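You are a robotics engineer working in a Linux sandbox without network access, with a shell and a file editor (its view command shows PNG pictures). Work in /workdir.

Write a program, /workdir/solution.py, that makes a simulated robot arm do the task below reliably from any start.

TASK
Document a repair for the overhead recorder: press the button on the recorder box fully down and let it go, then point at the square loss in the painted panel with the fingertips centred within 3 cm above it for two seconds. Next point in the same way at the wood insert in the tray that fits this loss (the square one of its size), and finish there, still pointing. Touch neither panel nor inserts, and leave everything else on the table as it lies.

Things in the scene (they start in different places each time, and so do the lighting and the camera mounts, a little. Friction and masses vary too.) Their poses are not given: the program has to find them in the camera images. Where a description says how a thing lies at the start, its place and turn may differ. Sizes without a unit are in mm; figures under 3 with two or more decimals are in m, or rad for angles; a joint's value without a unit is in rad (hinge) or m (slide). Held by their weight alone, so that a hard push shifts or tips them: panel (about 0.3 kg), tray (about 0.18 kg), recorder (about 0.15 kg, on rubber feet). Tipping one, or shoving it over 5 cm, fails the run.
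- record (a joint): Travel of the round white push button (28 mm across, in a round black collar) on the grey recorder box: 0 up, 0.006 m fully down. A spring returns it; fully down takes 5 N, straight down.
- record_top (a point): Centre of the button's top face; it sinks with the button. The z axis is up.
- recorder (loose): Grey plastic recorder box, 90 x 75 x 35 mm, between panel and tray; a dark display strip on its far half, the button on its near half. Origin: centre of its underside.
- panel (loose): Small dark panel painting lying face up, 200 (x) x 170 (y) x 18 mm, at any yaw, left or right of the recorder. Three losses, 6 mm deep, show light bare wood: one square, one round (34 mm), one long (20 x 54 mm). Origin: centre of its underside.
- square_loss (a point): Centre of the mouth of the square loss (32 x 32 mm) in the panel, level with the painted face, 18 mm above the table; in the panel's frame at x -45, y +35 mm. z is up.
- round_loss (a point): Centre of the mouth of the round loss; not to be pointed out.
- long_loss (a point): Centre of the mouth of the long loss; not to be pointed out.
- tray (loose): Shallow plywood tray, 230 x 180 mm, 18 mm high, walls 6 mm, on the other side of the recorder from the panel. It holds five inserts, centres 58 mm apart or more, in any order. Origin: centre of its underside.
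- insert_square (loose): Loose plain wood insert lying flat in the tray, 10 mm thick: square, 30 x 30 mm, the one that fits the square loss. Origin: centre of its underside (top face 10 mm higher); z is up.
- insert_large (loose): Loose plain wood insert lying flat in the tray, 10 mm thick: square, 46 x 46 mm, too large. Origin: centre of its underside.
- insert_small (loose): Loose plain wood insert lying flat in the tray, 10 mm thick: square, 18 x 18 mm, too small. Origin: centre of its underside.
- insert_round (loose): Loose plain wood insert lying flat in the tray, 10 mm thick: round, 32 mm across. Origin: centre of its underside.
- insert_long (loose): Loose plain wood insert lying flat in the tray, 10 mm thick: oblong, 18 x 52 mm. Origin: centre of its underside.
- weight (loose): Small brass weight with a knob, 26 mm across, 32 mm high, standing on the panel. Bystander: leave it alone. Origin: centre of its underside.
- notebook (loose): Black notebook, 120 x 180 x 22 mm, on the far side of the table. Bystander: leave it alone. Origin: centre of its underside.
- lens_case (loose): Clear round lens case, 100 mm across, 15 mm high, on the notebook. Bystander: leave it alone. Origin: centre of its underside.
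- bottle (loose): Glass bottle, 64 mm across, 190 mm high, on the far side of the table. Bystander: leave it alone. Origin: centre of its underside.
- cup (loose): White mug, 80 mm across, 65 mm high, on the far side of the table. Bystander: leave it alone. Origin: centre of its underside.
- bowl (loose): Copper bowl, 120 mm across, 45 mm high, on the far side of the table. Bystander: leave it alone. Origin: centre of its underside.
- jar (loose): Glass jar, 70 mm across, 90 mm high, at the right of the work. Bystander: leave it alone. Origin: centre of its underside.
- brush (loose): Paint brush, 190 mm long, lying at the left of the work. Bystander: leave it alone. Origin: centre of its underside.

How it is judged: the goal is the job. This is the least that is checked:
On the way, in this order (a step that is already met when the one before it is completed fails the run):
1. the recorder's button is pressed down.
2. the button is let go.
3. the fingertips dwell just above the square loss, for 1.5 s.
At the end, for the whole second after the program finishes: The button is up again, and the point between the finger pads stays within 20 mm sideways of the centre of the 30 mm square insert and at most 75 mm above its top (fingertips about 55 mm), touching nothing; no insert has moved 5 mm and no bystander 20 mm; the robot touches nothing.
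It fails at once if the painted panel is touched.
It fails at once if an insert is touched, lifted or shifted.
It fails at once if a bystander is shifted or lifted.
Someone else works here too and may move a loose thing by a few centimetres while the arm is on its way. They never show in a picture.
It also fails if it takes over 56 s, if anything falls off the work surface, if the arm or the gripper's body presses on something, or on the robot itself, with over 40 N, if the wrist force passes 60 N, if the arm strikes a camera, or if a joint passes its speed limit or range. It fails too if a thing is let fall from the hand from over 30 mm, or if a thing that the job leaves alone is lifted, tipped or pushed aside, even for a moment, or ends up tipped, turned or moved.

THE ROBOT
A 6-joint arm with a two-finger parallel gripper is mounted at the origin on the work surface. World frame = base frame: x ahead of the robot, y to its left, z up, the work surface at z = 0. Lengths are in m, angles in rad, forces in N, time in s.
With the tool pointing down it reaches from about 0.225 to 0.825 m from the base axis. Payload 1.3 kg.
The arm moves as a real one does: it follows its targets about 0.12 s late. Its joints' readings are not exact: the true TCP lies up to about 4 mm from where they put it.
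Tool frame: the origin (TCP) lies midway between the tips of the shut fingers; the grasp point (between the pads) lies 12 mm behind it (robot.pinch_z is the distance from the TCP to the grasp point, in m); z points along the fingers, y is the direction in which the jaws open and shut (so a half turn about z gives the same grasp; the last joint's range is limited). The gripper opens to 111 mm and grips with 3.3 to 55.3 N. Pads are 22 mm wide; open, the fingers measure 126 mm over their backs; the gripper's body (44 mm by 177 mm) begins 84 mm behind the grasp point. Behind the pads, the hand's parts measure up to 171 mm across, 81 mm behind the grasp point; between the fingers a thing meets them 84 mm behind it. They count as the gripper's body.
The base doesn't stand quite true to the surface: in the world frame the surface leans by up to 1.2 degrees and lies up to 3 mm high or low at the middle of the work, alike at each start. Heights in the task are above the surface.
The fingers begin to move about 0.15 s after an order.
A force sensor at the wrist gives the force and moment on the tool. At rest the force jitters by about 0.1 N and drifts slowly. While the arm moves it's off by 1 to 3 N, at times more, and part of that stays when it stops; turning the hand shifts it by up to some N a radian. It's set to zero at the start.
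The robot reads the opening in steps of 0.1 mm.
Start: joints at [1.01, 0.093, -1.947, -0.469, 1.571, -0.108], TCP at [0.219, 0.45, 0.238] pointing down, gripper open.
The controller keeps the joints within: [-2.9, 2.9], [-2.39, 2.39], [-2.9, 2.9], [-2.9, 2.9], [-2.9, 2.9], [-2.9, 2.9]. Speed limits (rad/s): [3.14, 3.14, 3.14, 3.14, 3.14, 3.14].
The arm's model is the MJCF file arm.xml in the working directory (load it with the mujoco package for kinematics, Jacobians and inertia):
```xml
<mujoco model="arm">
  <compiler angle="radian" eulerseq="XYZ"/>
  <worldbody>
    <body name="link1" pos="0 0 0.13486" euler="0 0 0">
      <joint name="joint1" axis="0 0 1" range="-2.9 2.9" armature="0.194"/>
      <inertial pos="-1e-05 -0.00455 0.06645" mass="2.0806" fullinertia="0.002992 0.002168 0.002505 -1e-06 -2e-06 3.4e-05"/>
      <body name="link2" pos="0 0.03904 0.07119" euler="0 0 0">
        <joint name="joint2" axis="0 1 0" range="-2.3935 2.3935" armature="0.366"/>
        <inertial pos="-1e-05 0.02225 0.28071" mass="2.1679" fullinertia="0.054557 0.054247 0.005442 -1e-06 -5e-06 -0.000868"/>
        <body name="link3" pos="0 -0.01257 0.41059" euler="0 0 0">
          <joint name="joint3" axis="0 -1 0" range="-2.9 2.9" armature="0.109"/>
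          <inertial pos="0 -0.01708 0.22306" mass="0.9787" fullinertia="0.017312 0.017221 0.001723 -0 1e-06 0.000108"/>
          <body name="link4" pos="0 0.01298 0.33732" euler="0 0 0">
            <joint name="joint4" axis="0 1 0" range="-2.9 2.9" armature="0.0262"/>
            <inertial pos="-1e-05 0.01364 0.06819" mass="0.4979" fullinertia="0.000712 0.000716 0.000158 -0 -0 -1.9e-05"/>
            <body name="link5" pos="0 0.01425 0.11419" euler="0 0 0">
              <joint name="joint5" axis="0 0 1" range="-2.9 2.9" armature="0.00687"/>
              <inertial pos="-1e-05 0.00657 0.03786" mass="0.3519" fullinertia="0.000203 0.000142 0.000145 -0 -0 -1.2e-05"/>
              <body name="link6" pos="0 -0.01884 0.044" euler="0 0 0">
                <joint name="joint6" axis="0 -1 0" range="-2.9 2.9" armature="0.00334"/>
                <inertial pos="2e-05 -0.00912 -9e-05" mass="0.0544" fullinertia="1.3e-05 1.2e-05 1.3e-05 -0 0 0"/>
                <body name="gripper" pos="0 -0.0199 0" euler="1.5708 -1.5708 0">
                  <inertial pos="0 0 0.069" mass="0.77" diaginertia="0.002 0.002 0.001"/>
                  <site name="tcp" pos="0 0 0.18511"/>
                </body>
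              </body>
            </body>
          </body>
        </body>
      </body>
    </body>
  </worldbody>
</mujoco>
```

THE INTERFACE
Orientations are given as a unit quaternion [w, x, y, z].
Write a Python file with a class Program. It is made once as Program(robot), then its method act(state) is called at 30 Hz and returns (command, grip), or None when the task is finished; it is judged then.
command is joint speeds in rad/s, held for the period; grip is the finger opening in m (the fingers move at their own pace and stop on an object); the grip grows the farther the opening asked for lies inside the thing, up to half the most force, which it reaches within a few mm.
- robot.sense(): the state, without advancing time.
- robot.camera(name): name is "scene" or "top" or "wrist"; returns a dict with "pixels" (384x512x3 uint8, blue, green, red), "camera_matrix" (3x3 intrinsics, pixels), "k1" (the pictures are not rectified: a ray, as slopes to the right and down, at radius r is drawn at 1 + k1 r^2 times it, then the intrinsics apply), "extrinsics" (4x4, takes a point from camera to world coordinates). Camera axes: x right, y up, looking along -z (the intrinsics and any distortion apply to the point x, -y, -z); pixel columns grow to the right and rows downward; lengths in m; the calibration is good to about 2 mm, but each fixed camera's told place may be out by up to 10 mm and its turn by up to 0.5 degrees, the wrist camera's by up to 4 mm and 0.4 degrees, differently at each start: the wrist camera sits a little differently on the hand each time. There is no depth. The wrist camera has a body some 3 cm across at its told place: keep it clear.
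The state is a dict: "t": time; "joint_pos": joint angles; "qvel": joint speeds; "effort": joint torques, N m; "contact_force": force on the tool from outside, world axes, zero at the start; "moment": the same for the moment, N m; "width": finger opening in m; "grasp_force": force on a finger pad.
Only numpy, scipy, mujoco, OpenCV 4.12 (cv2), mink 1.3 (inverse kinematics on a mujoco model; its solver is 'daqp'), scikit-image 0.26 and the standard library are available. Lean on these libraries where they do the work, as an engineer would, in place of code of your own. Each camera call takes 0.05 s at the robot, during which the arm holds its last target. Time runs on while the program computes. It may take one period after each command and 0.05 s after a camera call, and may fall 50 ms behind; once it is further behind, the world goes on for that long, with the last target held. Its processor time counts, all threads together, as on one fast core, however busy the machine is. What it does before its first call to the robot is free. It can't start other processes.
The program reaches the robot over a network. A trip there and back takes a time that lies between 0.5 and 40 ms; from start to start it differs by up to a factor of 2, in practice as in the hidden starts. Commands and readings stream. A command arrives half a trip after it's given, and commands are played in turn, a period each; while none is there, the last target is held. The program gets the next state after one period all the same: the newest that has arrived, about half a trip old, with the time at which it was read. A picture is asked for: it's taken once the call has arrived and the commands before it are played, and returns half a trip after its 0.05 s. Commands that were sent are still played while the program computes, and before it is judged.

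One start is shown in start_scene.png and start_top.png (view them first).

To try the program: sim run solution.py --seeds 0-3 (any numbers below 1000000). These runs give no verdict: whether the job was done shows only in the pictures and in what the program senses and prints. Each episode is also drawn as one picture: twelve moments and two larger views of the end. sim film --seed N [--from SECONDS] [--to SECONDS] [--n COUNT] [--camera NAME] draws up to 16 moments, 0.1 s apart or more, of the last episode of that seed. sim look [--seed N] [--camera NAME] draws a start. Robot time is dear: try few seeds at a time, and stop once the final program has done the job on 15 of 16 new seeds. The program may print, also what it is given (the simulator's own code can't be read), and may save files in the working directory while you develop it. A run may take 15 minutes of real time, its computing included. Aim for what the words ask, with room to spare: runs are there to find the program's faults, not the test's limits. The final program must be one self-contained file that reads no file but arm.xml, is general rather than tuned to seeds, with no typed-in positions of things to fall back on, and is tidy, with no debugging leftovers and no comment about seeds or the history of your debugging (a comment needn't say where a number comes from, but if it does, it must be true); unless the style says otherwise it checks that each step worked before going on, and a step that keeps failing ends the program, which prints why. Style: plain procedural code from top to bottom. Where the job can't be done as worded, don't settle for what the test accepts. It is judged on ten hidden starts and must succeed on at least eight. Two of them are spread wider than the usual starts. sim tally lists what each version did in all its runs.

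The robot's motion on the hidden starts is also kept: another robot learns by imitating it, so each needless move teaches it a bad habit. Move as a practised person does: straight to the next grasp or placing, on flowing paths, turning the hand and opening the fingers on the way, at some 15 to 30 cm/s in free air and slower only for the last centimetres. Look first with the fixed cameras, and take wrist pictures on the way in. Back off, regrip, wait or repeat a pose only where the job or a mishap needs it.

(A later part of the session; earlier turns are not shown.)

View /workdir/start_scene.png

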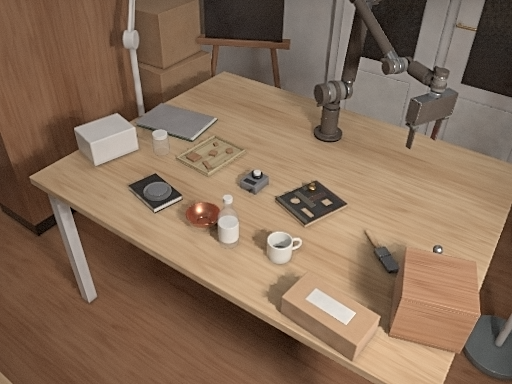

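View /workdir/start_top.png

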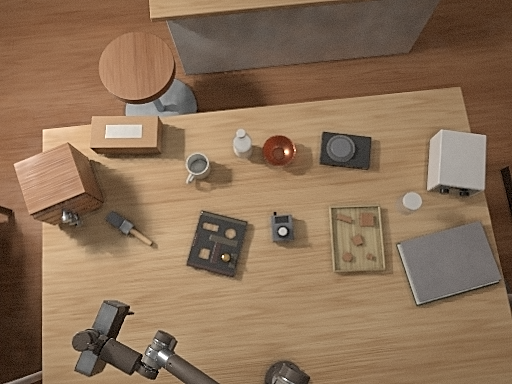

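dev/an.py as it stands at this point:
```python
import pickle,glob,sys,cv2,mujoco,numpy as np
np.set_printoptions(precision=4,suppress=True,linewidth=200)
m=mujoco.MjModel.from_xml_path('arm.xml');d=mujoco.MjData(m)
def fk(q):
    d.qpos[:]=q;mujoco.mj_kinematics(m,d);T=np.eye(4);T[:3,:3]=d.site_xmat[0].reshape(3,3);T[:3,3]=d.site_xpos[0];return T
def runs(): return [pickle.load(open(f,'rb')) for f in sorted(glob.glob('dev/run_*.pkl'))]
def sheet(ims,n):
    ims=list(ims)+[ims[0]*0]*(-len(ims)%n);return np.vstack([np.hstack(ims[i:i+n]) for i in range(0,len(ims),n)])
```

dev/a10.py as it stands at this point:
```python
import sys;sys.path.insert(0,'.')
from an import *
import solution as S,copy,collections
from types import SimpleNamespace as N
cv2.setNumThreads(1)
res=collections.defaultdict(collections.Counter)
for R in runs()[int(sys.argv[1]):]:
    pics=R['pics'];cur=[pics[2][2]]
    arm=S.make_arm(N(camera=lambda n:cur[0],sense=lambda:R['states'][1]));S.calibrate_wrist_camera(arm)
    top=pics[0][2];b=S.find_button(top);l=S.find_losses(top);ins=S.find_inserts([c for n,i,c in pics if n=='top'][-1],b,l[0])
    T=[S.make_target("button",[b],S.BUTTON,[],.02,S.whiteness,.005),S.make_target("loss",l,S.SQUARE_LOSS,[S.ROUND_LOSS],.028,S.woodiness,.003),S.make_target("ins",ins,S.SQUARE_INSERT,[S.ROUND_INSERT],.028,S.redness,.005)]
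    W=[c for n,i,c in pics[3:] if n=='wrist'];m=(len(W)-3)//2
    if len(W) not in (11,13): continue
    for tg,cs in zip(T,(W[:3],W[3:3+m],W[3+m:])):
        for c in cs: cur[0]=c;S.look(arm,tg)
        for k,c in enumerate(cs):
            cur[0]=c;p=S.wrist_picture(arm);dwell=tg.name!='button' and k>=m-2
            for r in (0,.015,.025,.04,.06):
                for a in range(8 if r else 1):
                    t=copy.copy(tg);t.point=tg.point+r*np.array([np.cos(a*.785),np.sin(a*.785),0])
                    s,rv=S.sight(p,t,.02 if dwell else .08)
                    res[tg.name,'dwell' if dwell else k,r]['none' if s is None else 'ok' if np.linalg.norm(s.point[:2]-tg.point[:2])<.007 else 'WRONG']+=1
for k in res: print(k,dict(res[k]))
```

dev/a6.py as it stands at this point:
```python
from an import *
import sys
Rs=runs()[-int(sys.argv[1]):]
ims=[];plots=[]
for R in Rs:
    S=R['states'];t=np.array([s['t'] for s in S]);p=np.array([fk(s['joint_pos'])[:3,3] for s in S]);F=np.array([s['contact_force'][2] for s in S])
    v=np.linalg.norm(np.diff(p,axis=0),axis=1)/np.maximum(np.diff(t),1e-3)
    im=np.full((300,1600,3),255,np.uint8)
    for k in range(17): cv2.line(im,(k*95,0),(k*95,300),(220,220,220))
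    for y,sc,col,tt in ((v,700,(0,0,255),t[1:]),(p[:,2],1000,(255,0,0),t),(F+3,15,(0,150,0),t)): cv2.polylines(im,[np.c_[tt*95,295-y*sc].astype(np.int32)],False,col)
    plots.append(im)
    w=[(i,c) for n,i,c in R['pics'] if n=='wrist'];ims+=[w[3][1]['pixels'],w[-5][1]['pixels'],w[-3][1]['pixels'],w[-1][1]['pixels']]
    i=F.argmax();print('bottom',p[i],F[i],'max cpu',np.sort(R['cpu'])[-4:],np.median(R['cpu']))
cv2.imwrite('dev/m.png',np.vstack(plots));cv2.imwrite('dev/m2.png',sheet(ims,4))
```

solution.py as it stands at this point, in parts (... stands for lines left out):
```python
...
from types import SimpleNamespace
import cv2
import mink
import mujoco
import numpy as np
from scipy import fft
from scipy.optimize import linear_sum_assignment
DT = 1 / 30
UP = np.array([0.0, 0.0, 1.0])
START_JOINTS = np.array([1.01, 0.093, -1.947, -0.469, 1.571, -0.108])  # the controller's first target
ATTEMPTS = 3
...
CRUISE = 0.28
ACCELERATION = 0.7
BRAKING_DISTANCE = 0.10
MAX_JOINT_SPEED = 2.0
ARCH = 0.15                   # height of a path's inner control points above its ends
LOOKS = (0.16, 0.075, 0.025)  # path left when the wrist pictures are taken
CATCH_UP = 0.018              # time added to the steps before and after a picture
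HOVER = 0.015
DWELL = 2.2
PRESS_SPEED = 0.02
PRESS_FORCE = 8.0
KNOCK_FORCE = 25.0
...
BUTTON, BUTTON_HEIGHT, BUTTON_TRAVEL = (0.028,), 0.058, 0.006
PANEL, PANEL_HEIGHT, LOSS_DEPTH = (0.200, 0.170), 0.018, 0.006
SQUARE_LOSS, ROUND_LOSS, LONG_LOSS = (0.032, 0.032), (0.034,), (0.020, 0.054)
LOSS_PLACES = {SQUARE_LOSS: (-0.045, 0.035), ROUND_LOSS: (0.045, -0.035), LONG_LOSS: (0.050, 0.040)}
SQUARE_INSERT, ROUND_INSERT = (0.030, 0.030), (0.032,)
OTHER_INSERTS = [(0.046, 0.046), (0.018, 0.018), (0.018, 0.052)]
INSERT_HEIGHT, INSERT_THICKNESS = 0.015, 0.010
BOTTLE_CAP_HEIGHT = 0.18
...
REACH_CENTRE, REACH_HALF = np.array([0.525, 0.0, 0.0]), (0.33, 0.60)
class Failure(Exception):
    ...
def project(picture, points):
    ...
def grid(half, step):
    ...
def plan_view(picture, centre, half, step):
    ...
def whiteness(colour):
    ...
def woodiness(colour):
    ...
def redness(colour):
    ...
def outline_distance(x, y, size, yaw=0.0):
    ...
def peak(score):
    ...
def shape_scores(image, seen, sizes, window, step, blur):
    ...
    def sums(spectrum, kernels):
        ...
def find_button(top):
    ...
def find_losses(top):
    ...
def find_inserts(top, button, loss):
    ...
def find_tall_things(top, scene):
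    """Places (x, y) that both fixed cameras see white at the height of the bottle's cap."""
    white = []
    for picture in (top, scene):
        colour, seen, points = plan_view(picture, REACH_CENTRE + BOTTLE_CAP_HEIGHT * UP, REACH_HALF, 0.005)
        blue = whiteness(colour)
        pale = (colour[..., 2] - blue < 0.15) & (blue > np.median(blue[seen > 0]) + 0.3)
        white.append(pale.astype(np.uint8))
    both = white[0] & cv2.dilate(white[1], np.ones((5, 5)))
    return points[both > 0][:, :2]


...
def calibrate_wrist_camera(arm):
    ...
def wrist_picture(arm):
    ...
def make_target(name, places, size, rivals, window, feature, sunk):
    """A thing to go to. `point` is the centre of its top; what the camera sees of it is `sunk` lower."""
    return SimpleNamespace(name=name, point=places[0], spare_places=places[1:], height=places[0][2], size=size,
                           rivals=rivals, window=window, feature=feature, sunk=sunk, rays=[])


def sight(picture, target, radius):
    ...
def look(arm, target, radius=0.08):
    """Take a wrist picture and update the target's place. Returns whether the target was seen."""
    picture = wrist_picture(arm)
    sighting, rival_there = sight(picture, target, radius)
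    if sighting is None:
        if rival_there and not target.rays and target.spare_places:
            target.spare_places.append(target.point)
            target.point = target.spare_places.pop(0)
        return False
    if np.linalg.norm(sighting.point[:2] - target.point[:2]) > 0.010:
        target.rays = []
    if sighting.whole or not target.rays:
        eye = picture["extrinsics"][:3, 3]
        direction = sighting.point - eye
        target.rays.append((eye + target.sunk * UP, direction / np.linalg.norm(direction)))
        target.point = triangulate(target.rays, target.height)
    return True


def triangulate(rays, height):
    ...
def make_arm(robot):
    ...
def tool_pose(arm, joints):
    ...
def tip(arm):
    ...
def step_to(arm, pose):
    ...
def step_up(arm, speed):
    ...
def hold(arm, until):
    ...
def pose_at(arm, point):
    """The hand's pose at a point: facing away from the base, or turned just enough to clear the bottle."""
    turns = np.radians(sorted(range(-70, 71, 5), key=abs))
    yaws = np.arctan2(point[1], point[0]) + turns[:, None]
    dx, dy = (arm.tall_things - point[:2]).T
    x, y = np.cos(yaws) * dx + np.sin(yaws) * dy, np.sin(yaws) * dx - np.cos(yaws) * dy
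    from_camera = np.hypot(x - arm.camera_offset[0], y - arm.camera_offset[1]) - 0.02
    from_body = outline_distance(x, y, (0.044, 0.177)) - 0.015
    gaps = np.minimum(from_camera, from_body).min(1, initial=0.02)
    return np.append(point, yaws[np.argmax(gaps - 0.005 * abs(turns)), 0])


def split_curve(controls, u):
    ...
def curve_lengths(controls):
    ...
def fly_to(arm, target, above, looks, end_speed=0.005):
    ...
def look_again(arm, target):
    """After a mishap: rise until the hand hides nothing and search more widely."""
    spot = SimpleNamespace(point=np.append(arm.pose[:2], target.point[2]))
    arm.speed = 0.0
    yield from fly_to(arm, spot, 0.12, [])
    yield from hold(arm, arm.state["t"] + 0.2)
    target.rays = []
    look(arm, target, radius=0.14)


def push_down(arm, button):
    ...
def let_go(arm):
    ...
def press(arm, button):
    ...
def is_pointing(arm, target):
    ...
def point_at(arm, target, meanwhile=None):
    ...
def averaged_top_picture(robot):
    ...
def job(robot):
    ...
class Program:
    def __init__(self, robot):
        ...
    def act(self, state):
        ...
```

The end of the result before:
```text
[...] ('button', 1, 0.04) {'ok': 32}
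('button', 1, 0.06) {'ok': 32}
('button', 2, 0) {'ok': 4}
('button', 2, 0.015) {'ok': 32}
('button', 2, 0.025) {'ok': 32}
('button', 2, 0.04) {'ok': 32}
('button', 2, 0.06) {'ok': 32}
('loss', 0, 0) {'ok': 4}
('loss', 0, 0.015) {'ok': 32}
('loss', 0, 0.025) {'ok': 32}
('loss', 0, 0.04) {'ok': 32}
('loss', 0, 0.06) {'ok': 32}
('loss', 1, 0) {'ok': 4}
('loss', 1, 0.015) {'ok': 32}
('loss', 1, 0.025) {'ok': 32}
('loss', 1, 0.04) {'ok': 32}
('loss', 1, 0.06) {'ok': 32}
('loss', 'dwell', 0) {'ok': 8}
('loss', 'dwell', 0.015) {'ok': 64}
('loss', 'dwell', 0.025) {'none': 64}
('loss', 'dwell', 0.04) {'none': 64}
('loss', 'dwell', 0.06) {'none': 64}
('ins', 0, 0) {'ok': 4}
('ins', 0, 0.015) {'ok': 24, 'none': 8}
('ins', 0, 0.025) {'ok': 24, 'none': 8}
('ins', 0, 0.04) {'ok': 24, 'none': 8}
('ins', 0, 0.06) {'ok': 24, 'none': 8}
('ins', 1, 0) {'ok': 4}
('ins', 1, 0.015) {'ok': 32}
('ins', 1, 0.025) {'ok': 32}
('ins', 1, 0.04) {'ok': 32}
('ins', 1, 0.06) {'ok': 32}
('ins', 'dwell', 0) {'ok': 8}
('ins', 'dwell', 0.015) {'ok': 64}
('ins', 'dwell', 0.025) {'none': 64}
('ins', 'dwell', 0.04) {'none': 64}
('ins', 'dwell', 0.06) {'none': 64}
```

```bash
cd /workdir; python - <<'E'
s=open('solution.py').read()
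def rep(a,b):
    global s
    assert a in s,a
    s=s.replace(a,b)
rep("            target.spare_places.append(target.point)\n","")
rep('''    """A thing to go to. `point` is the centre of its top; what the camera sees of it is `sunk` lower."""
    return SimpleNamespace(name=name, point=places[0], spare_places=places[1:], height=places[0][2], size=size,
                           rivals=rivals, window=window, feature=feature, sunk=sunk, rays=[])''','''    """A thing to go to, with its possible places, the likeliest first.

    `point` is the centre of its top; the patch the camera sees lies `sunk` lower. `rivals` are
    the shapes it could be mistaken for, and `rays` the sightings that fix its place.
    """
    return SimpleNamespace(name=name, places=places, point=places[0], spare_places=places[1:], height=places[0][2],
                           size=size, rivals=rivals, window=window, feature=feature, sunk=sunk, rays=[])''')
rep("""    target.rays = []
    look(arm, target, radius=0.14)""","""    target.rays = []
    target.spare_places = [place for place in target.places if np.linalg.norm(place - target.point) > 0.04]
    look(arm, target, radius=0.14)""")
open('solution.py','w').write(s)
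E
cat > dev/injA.py <<'E'

_mt2=make_target
def make_target(n,p,*a):
    p=[q+[.025,-.03,0] for q in p] if n=='button' else p[::-1]
    return _mt2(n,p,*a)
E
cat > dev/injB.py <<'E'

_look2=look;_n={}
def look(arm,target,radius=0.08):
    ok=_look2(arm,target,radius);_n[target.name]=_n.get(target.name,0)+1
    if _n[target.name]==3: target.point=target.point+[-.02,.018,0]
    return ok
E
cat solution.py dev/log.py dev/injA.py dev/wrap.py > try.py; sim run try.py --seeds 16;cat solution.py dev/log.py dev/injB.py dev/wrap.py > try.py; sim run try.py --seeds 71; python - <<'E'
import sys;sys.path.insert(0,'dev')
from an import *
im=np.full((1000,1600,3),255,np.uint8)
for k,R in enumerate(runs()[-2:]):
    p=np.array([fk(s['joint_pos'])[:3,3] for s in R['states']])
    cv2.polylines(im,[np.c_[400+800*k-p[:,1]*900,300-p[:,2]*900].astype(np.int32)],False,(255,0,0));cv2.polylines(im,[np.c_[400+800*k-p[:,1]*900,1100-p[:,0]*900].astype(np.int32)],False,(0,0,255))
cv2.imwrite('dev/m.png',im)
E
```

View /workdir/dev/m.png

```text
seed 16: ran (16.62 s, 0.57 s of it while the program computed)
  peaks (forces smoothed over 0.04 s; joint_speed as a share of its limit): {'wrist_N': 10.04, 'joint_speed': 0.24}
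  printed:
    button [[679.0, -60.0, 58.0]]
    square loss [[560.0, -382.0, 18.0], [560.0, -268.0, 18.0]]
    2.73 button True [664.7 -22.7  58. ] 1 tip [-88.8  72.9 107.2] turn 4
    2.98 button True [664.6 -23.4  57.2] 2 tip [-45.9  22.2  85.5] turn 2
    3.31 button True [664.4 -23.6  57.6] 3 tip [-11.2  -2.6  39.3] turn 0
    6.56 square loss False [ 560.4 -268.    18. ] 0 tip [ 36.4  15.1 130.6] turn 0
    6.84 square loss True [ 574.1 -261.2   18. ] 1 tip [ -6.9 -46.8 108.8] turn 0
    7.12 square loss True [ 574.  -260.9   17.6] 2 tip [ -7.1 -13.9  61.7] turn 0
    7.88 square loss True [ 574.  -260.9   17.6] 2 tip [ 0.3  0.1 15.5] turn 0
    9.99 square loss True [ 574.  -260.9   17.6] 2 tip [ 0.1  0.3 15.1] turn 0
    square insert [[563.0, 162.0, 15.0], [533.0, 224.0, 15.0]]
    11.57 square insert True [543.2 234.3  15. ] 1 tip [  24.5 -208.6  123. ] turn 0
    11.80 square insert True [543.1 233.7  15.7] 2 tip [  22.5 -150.5  110. ] turn 0
    12.12 square insert True [543.3 232.9  17. ] 3 tip [ 11.2 -70.8  86. ] turn -0
    12.43 square insert True [543.4 232.6  17.5] 4 tip [ -0.1 -11.8  49.9] turn -0
    13.15 square insert True [543.4 232.6  17.5] 4 tip [ 1.1  0.5 16. ] turn 0
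    15.27 square insert True [543.4 232.6  17.5] 4 tip [-0.1  0.2 15.1] turn 0
    done: button pressed, square loss and square insert pointed out
    dev/run_1799214667077.pkl
seed 16 drawn, picture: /workdir/pics/film_16_16.png
1 run
seed 71: ran (26.17 s, 0.56 s of it while the program computed)
  peaks (forces smoothed over 0.04 s; joint_speed as a share of its limit): {'wrist_N': 9.42, 'joint_speed': 0.21}
  printed:
    button [[648.0, -21.0, 58.0]]
    square loss [[528.0, 198.0, 18.0], [642.0, 212.0, 18.0]]
    2.58 button True [661.1 -23.3  58. ] 1 tip [-114.8  109.5  109.6] turn 3
    2.93 button True [661.2 -24.8  56.5] 2 tip [-54.4  43.1  77. ] turn 1
    3.25 button True [661.  -25.1  56.6] 3 tip [-16.2   5.5  38.1] turn 0
    the button was missed: looking again
    6.63 button True [660.1 -24.4  58. ] 1 tip [-19.5  17.6 117.8] turn 0
    6.72 button True [660.2 -24.3  58. ] 2 tip [-19.5  17.4 118.1] turn 0
    7.08 button True [660.2 -24.3  58. ] 3 tip [-11.1  13.2 106.4] turn 0
    7.39 button True [660.2 -24.3  58. ] 3 tip [-1.5  3.3 48.5] turn 0
    10.31 square loss True [542.7 189.2  18. ] 1 tip [  53.8 -108.9  133. ] turn 1
    10.62 square loss True [542.5 189.6  17.2] 2 tip [ 18.4 -38.2 110.8] turn 0
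    10.91 square loss True [542.5 189.6  17.2] 2 tip [ 5.  -6.8 61.6] turn 0
    11.79 square loss False [522.5 207.6  17.2] 2 tip [-0.9  2.8 15.3] turn 0
    the square loss is not under the fingertips: looking again
    13.14 square loss True [543.  190.4  18. ] 1 tip [-21.   17.4 118.6] turn 0
    13.22 square loss True [543.  190.4  18. ] 2 tip [-20.8  17.3 118.8] turn 0
    13.54 square loss True [543.  190.2  18. ] 3 tip [-12.6  15.5 110.7] turn 0
    13.86 square loss True [543.  190.2  18. ] 3 tip [-1.1  4.7 57.2] turn 0
    14.57 square loss True [543.  190.2  18. ] 3 tip [ 0.2  0.4 15.5] turn 0
    16.68 square loss True [543.  190.2  18. ] 3 tip [ 0.  -0.1 15.1] turn 0
    square insert [[521.0, -274.0, 15.0], [509.0, -342.0, 15.0]]
    18.36 square insert True [ 536.2 -279.9   15. ] 1 tip [-11.8 150.7 119. ] turn 1
    18.71 square insert True [ 535.6 -280.5   14.3] 2 tip [-13.5  57.8  91.3] turn 0
    19.02 square insert True [ 535.3 -280.5   14.5] 3 tip [-8.4  7.5 49.5] turn 0
    19.91 square insert False [ 515.3 -262.5   14.5] 3 tip [ 0.4  0.  15.9] turn 0
    the square insert is not under the fingertips: looking again
    21.26 square insert True [ 535.5 -281.    15. ] 1 tip [-20.4  18.9 118.9] turn 0
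    21.34 square insert True [ 535.5 -281.    15. ] 2 tip [-20.3  18.8 119.1] turn 0
    21.66 square insert True [ 535.5 -281.    15. ] 3 tip [-14.6  15.4 108.5] turn 0
    21.98 square insert True [ 535.5 -281.    15. ] 3 tip [-3.8  7.6 53.8] turn 0
    22.70 square insert True [ 535.5 -281.    15. ] 3 tip [ 0.8 -0.3 15.9] turn 0
    24.82 square insert True [ 535.5 -281.    15. ] 3 tip [ 0.1  0.1 15.1] turn 0
    done: button pressed, square loss and square insert pointed out
    dev/run_1799214699962.pkl
seed 71 drawn, picture: /workdir/pics/film_17_71.png
1 run
```

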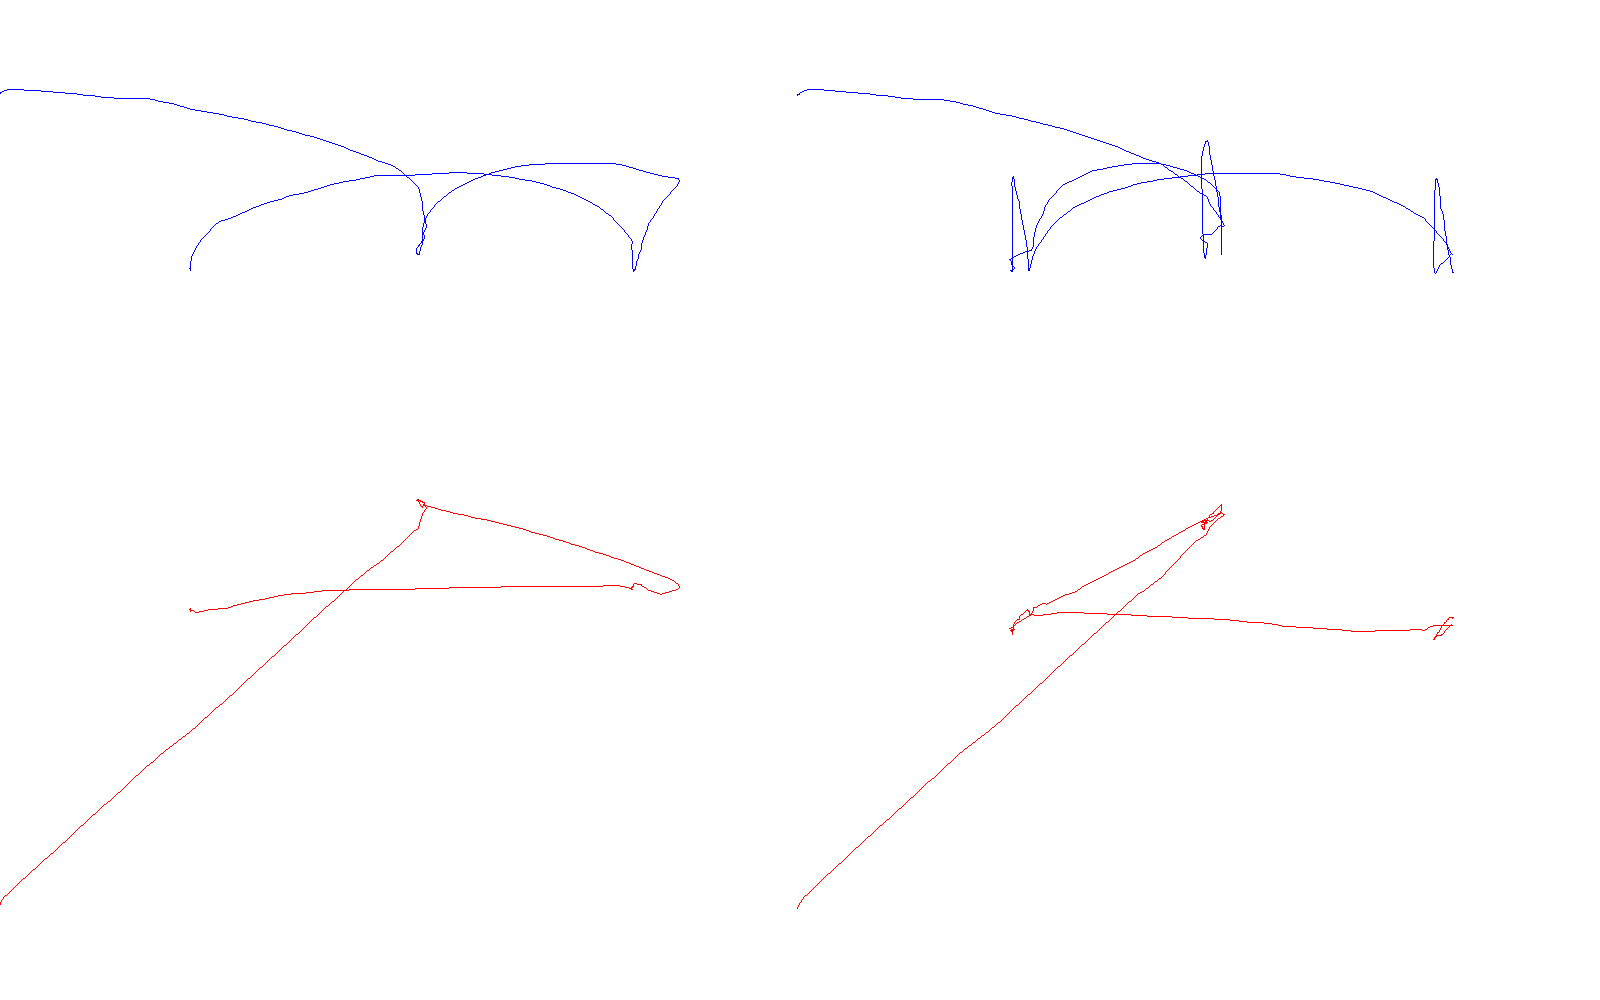

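```bash
cd /workdir; cat > dev/a11.py <<'E'
import sys;sys.path.insert(0,'.')
from an import *
import solution as S
tiles=[]
for R in runs()[int(sys.argv[1]):]:
    top,scene=R['pics'][0][2],R['pics'][1][2];tt=S.find_tall_things(top,scene);tt=tt[abs(tt[:,1])<.4]
    if not len(tt): print('no bottle');continue
    T=np.array([fk(s['joint_pos']) for s in R['states']]);cam=T@[.0741,-.0227,-.1616,1]
    c=tt[tt[:,0]>tt[:,0].max()-.03].mean(0)
    dc=np.hypot(np.maximum(np.hypot(*(cam[:,:2]-c).T)-.016,0),np.maximum(cam[:,2]-.19,0))-.018
    loc=np.einsum('nji,nj->ni',T[:,:2,:2],c-T[:,:2,3]);db=np.hypot(np.maximum(S.outline_distance(loc[:,0],loc[:,1],(.044,.177))-.032,0),np.maximum(T[:,2,3]+.093-.19,0))
    print(len(tt),c,'camera gap %.3f body gap %.3f'%(dc.min(),db.min()))
    im=top['pixels'].copy()
    for u in S.project(top,np.c_[tt,tt[:,0]*0+.18]): im[int(u[1]),min(511,int(u[0]))]=(0,0,255)
    tiles.append(cv2.resize(im[90:250,150:350],None,fx=2,fy=2))
cv2.imwrite('dev/m.png',sheet(tiles,4))
E
python dev/a11.py 3
```

View /workdir/dev/m.png

```text
53 [0.7653 0.0903] camera gap 0.180 body gap 0.142
23 [0.7348 0.0596] camera gap 0.100 body gap 0.036
44 [0.7612 0.0538] camera gap 0.037 body gap 0.085
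33 [0.7677 0.1435] camera gap 0.032 body gap 0.079
7 [0.7771 0.0393] camera gap 0.026 body gap 0.054
15 [0.7193 0.1217] camera gap 0.072 body gap 0.018
```

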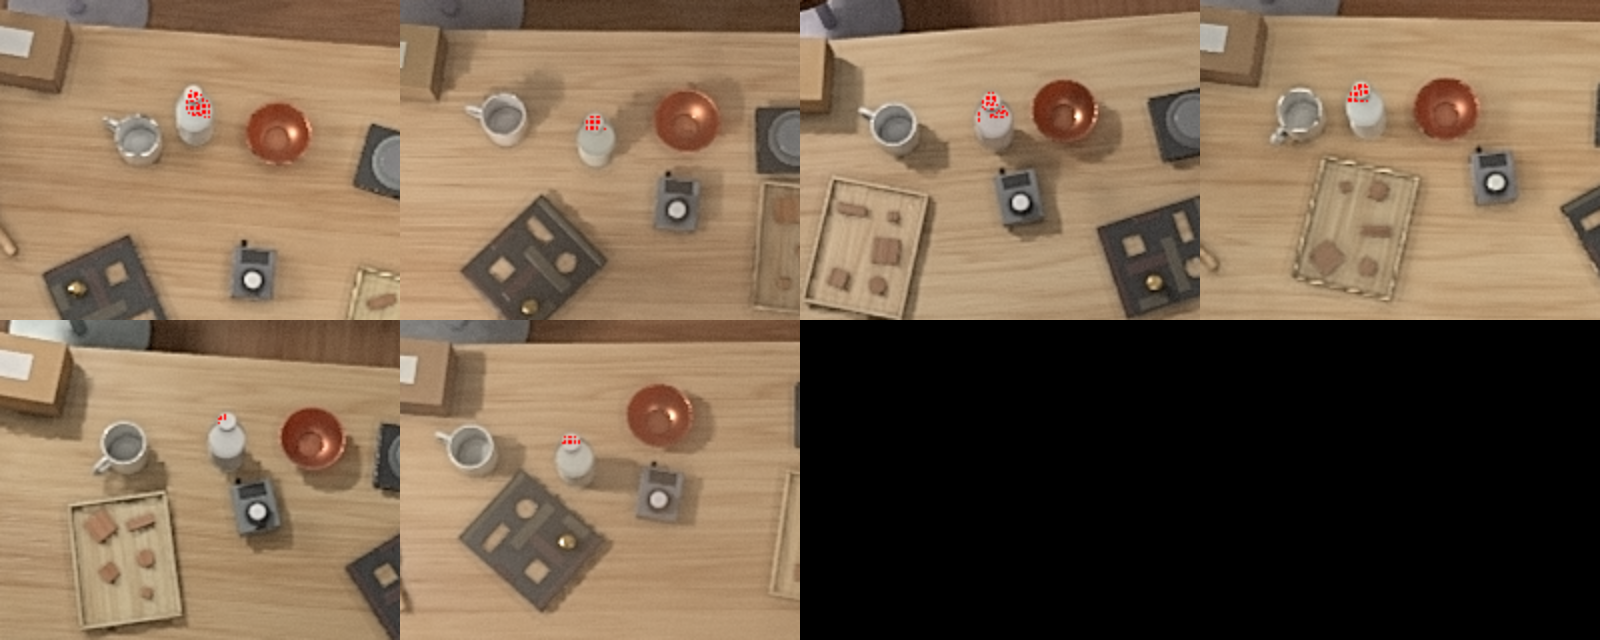

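```bash
cd /workdir; sed -i 's/cv2.dilate(white\[1\], np.ones((5, 5)))/cv2.dilate(white[1], np.ones((9, 9)))/; s/min(1, initial=0.02)/min(1, initial=0.025)/' solution.py; cat solution.py dev/log.py dev/wrap.py > try.py; sim run try.py --seeds 91,101,34,122 || for s in 91 101 34 122; do sim run try.py --seeds $s; done; python dev/a11.py -4; python dev/a10.py -4 | grep -E "none|WRONG";  python dev/a6.py 4
```

View /workdir/dev/m2.png

View /workdir/dev/m.png

```text
seed 91: ran (16.72 s, 0.72 s of it while the program computed)
  peaks (forces smoothed over 0.04 s; joint_speed as a share of its limit): {'wrist_N': 10.05, 'joint_speed': 0.2}
  printed:
    button [[618.0, -36.0, 58.0]]
    square loss [[552.0, 288.0, 18.0], [508.0, 182.0, 18.0]]
    2.58 button True [625.7 -45.5  58. ] 1 tip [-104.4  122.3  110.5] turn 3
    2.92 button True [625.2 -46.8  57.2] 2 tip [-48.1  52.3  77.4] turn 1
    3.25 button True [624.7 -46.9  58.1] 3 tip [-14.4   8.   38. ] turn 0
    6.43 square loss True [554.6 276.9  18. ] 1 tip [  26.2 -117.6  131.1] turn -0
    6.75 square loss True [555.4 276.3  19.5] 2 tip [  8.1 -37.  102.3] turn -0
    7.03 square loss True [555.4 276.3  19.5] 2 tip [-1.1  0.  57.5] turn -0
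    7.82 square loss True [555.4 276.3  19.5] 2 tip [-0.2  0.8 15.4] turn 0
    9.94 square loss True [555.4 276.3  19.5] 2 tip [-0.1  0.1 15.1] turn 0
    square insert [[511.0, -257.0, 15.0], [577.0, -299.0, 15.0]]
    11.87 square insert True [ 516.1 -269.1   15. ] 1 tip [  6.6 157.  119. ] turn 0
    12.22 square insert True [ 515.2 -269.3   15. ] 2 tip [-3.3 64.1 88.7] turn 0
    12.53 square insert True [ 515.2 -269.3   15. ] 2 tip [-6.   9.7 50.6] turn 0
    13.25 square insert True [ 515.2 -269.3   15. ] 2 tip [-0.7 -1.1 15.2] turn 0
    15.37 square insert True [ 515.2 -269.3   15. ] 2 tip [ 0.4  0.1 15.3] turn 0
    done: button pressed, square loss and square insert pointed out
    dev/run_1799214751998.pkl
seed 101: ran (16.15 s, 0.68 s of it while the program computed)
  peaks (forces smoothed over 0.04 s; joint_speed as a share of its limit): {'wrist_N': 10.17, 'joint_speed': 0.29}
  printed:
    button [[588.0, 36.0, 58.0]]
    square loss [[494.0, -182.0, 18.0], [606.0, -198.0, 18.0]]
    2.34 button True [590.2  38.1  58. ] 1 tip [-97.7  99.8 113.3] turn 2
    2.66 button True [589.8  37.   57.4] 2 tip [-44.4  38.9  80.7] turn 1
    2.94 button True [589.5  36.7  57.9] 3 tip [-13.8   4.2  42.1] turn 0
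    5.72 square loss True [ 497.9 -182.6   18. ] 1 tip [ 44.7 113.8 131.2] turn -1
    6.05 square loss True [ 496.8 -183.    17.2] 2 tip [ 17.2  40.8 106.7] turn -0
    6.33 square loss True [ 496.8 -183.    17.2] 2 tip [ 4.3  7.1 59. ] turn -0
    7.08 square loss True [ 496.8 -183.    17.2] 2 tip [ 0.2  0.1 15.4] turn 0
    9.20 square loss True [ 496.8 -183.    17.2] 2 tip [-0.1 -0.1 15.1] turn 0
    square insert [[675.0, 305.0, 15.0], [599.0, 241.0, 15.0]]
    11.08 square insert False [675.  304.7  15. ] 0 tip [ -50.6 -133.8  115. ] turn -3
    11.40 square insert False [599.  240.7  15. ] 0 tip [52.3  7.6 88.7] turn -1
    11.65 square insert False [599.  240.7  15. ] 0 tip [42.7 31.5 69.4] turn -0
    11.93 square insert True [601.3 242.1  15. ] 1 tip [ 1.5  7.9 48.8] turn -0
    12.68 square insert True [601.3 242.1  15. ] 1 tip [ 0.1  0.2 15.4] turn 0
    14.80 square insert True [601.3 242.1  15. ] 1 tip [-0.   0.1 15.1] turn 0
    done: button pressed, square loss and square insert pointed out
    dev/run_1799214753108.pkl
seed 34: ran (15.32 s, 0.65 s of it while the program computed)
  peaks (forces smoothed over 0.04 s; joint_speed as a share of its limit): {'wrist_N': 13.26, 'joint_speed': 0.2}
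  printed:
    button [[477.0, 99.0, 58.0]]
    square loss [[410.0, 351.0, 18.0], [520.0, 379.0, 18.0]]
    1.89 button True [478.5 109.7  58. ] 1 tip [-78.5  93.7 125.7] turn 1
    2.17 button True [478.1 109.6  58.5] 2 tip [-35.5  36.4  92.8] turn 0
    2.50 button True [478.1 109.6  58.5] 2 tip [-5.9  3.3 44.8] turn 0
    5.12 square loss True [412.3 361.3  18. ] 1 tip [  29.2 -131.3  128.2] turn -1
    5.47 square loss True [412.9 360.8  19.2] 2 tip [  3.1 -43.9  93.9] turn -0
    5.75 square loss True [413.1 360.7  19.6] 3 tip [-5.7 -8.1 49.2] turn -0
    6.47 square loss True [413.1 360.7  19.6] 3 tip [-0.4  0.3 15.2] turn 0
    8.57 square loss True [413.1 360.7  19.6] 3 tip [-0.3  0.2 15. ] turn 0
    square insert [[565.0, -154.0, 15.0], [557.0, -84.0, 15.0]]
    10.49 square insert True [ 565.7 -144.9   15. ] 1 tip [-42.1 133.7 118.9] turn 2
    10.82 square insert True [ 565.2 -145.3   14.8] 2 tip [-18.6  53.2  93.9] turn 1
    11.10 square insert True [ 565.2 -145.3   14.8] 2 tip [-5.2  7.6 56.4] turn 0
    11.85 square insert True [ 565.2 -145.3   14.8] 2 tip [ 1.7 -1.1 16.6] turn 0
    13.97 square insert True [ 565.2 -145.3   14.8] 2 tip [-0.   0.5 14.6] turn 0
    done: button pressed, square loss and square insert pointed out
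    dev/run_1799214752187.pkl
seed 122: ran (16.04 s, 0.59 s of it while the program computed)
  peaks (forces smoothed over 0.04 s; joint_speed as a share of its limit): {'wrist_N': 11.96, 'joint_speed': 0.2}
  printed:
    button [[537.0, 39.0, 58.0]]
    square loss [[615.0, 309.0, 18.0], [525.0, 241.0, 18.0]]
    2.16 button True [552.5  45.   58. ] 1 tip [-105.2  103.3  116.6] turn 2
    2.51 button True [553.3  43.9  55.9] 2 tip [-49.6  35.5  81.6] turn 1
    2.83 button True [553.1  44.5  57.3] 3 tip [-14.1   2.3  37.6] turn 0
    5.65 square loss True [627.6 317.   18. ] 1 tip [ -41.9 -131.7  130.2] turn -1
    6.00 square loss True [627.8 317.1  17.6] 2 tip [-22.1 -44.3  96.1] turn -0
    6.28 square loss True [628.  316.8  18.6] 3 tip [-9.7 -7.  51.2] turn -0
    7.07 square loss True [628.  316.8  18.6] 3 tip [-0.1  0.3 15.3] turn 0
    9.18 square loss True [628.  316.8  18.6] 3 tip [-0.1  0.1 15.1] turn 0
    square insert [[513.0, -154.0, 15.0], [567.0, -220.0, 15.0]]
    10.94 square insert False [ 567.  -219.5   15. ] 0 tip [-15.5 207.5 121.3] turn -2
    11.19 square insert True [ 583.7 -215.4   15. ] 1 tip [-42.8 134.1 112.1] turn -1
    11.51 square insert True [ 583.5 -218.3   11.1] 2 tip [-31.6  57.7  95.8] turn 0
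    11.86 square insert True [ 583.5 -218.3   11.1] 2 tip [-6.2  3.6 54.8] turn 0
    12.57 square insert True [ 583.5 -218.3   11.1] 2 tip [ 0.7 -0.9 16. ] turn 0
    14.69 square insert True [ 583.5 -218.3   11.1] 2 tip [ 0.1  0.4 15.1] turn 0
    done: button pressed, square loss and square insert pointed out
    dev/run_1799214755938.pkl
seed 34 drawn, picture: /workdir/pics/film_21_34.png
seed 91 drawn, picture: /workdir/pics/film_21_91.png
seed 101 drawn, picture: /workdir/pics/film_21_101.png
seed 122 drawn, picture: /workdir/pics/film_21_122.png
4 run
92 [0.8461 0.3928] camera gap 0.209 body gap 0.219
57 [0.764  0.0702] camera gap 0.175 body gap 0.112
77 [0.771  0.0678] camera gap 0.077 body gap 0.051
42 [0.7409 0.0793] camera gap 0.084 body gap 0.054
('loss', 'dwell', 0.025) {'none': 32}
('loss', 'dwell', 0.04) {'none': 30, 'WRONG': 2}
('loss', 'dwell', 0.06) {'none': 30, 'WRONG': 2}
('ins', 'dwell', 0.025) {'none': 32}
('ins', 'dwell', 0.04) {'none': 32}
('ins', 'dwell', 0.06) {'none': 32}
bottom [ 0.627  -0.048   0.0509] 9.857907021854457 max cpu [0.014  0.0148 0.3699 0.4434] 0.0
bottom [0.4787 0.1101 0.0539] 11.352530052318787 max cpu [0.0143 0.0144 0.349  0.456 ] 0.0
bottom [0.5913 0.037  0.0519] 9.87721477355165 max cpu [0.0143 0.0199 0.3574 0.3948] 0.0
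bottom [0.5555 0.0453 0.0524] 11.158020169739526 max cpu [0.0153 0.0159 0.3668 0.3883] 0.0
```

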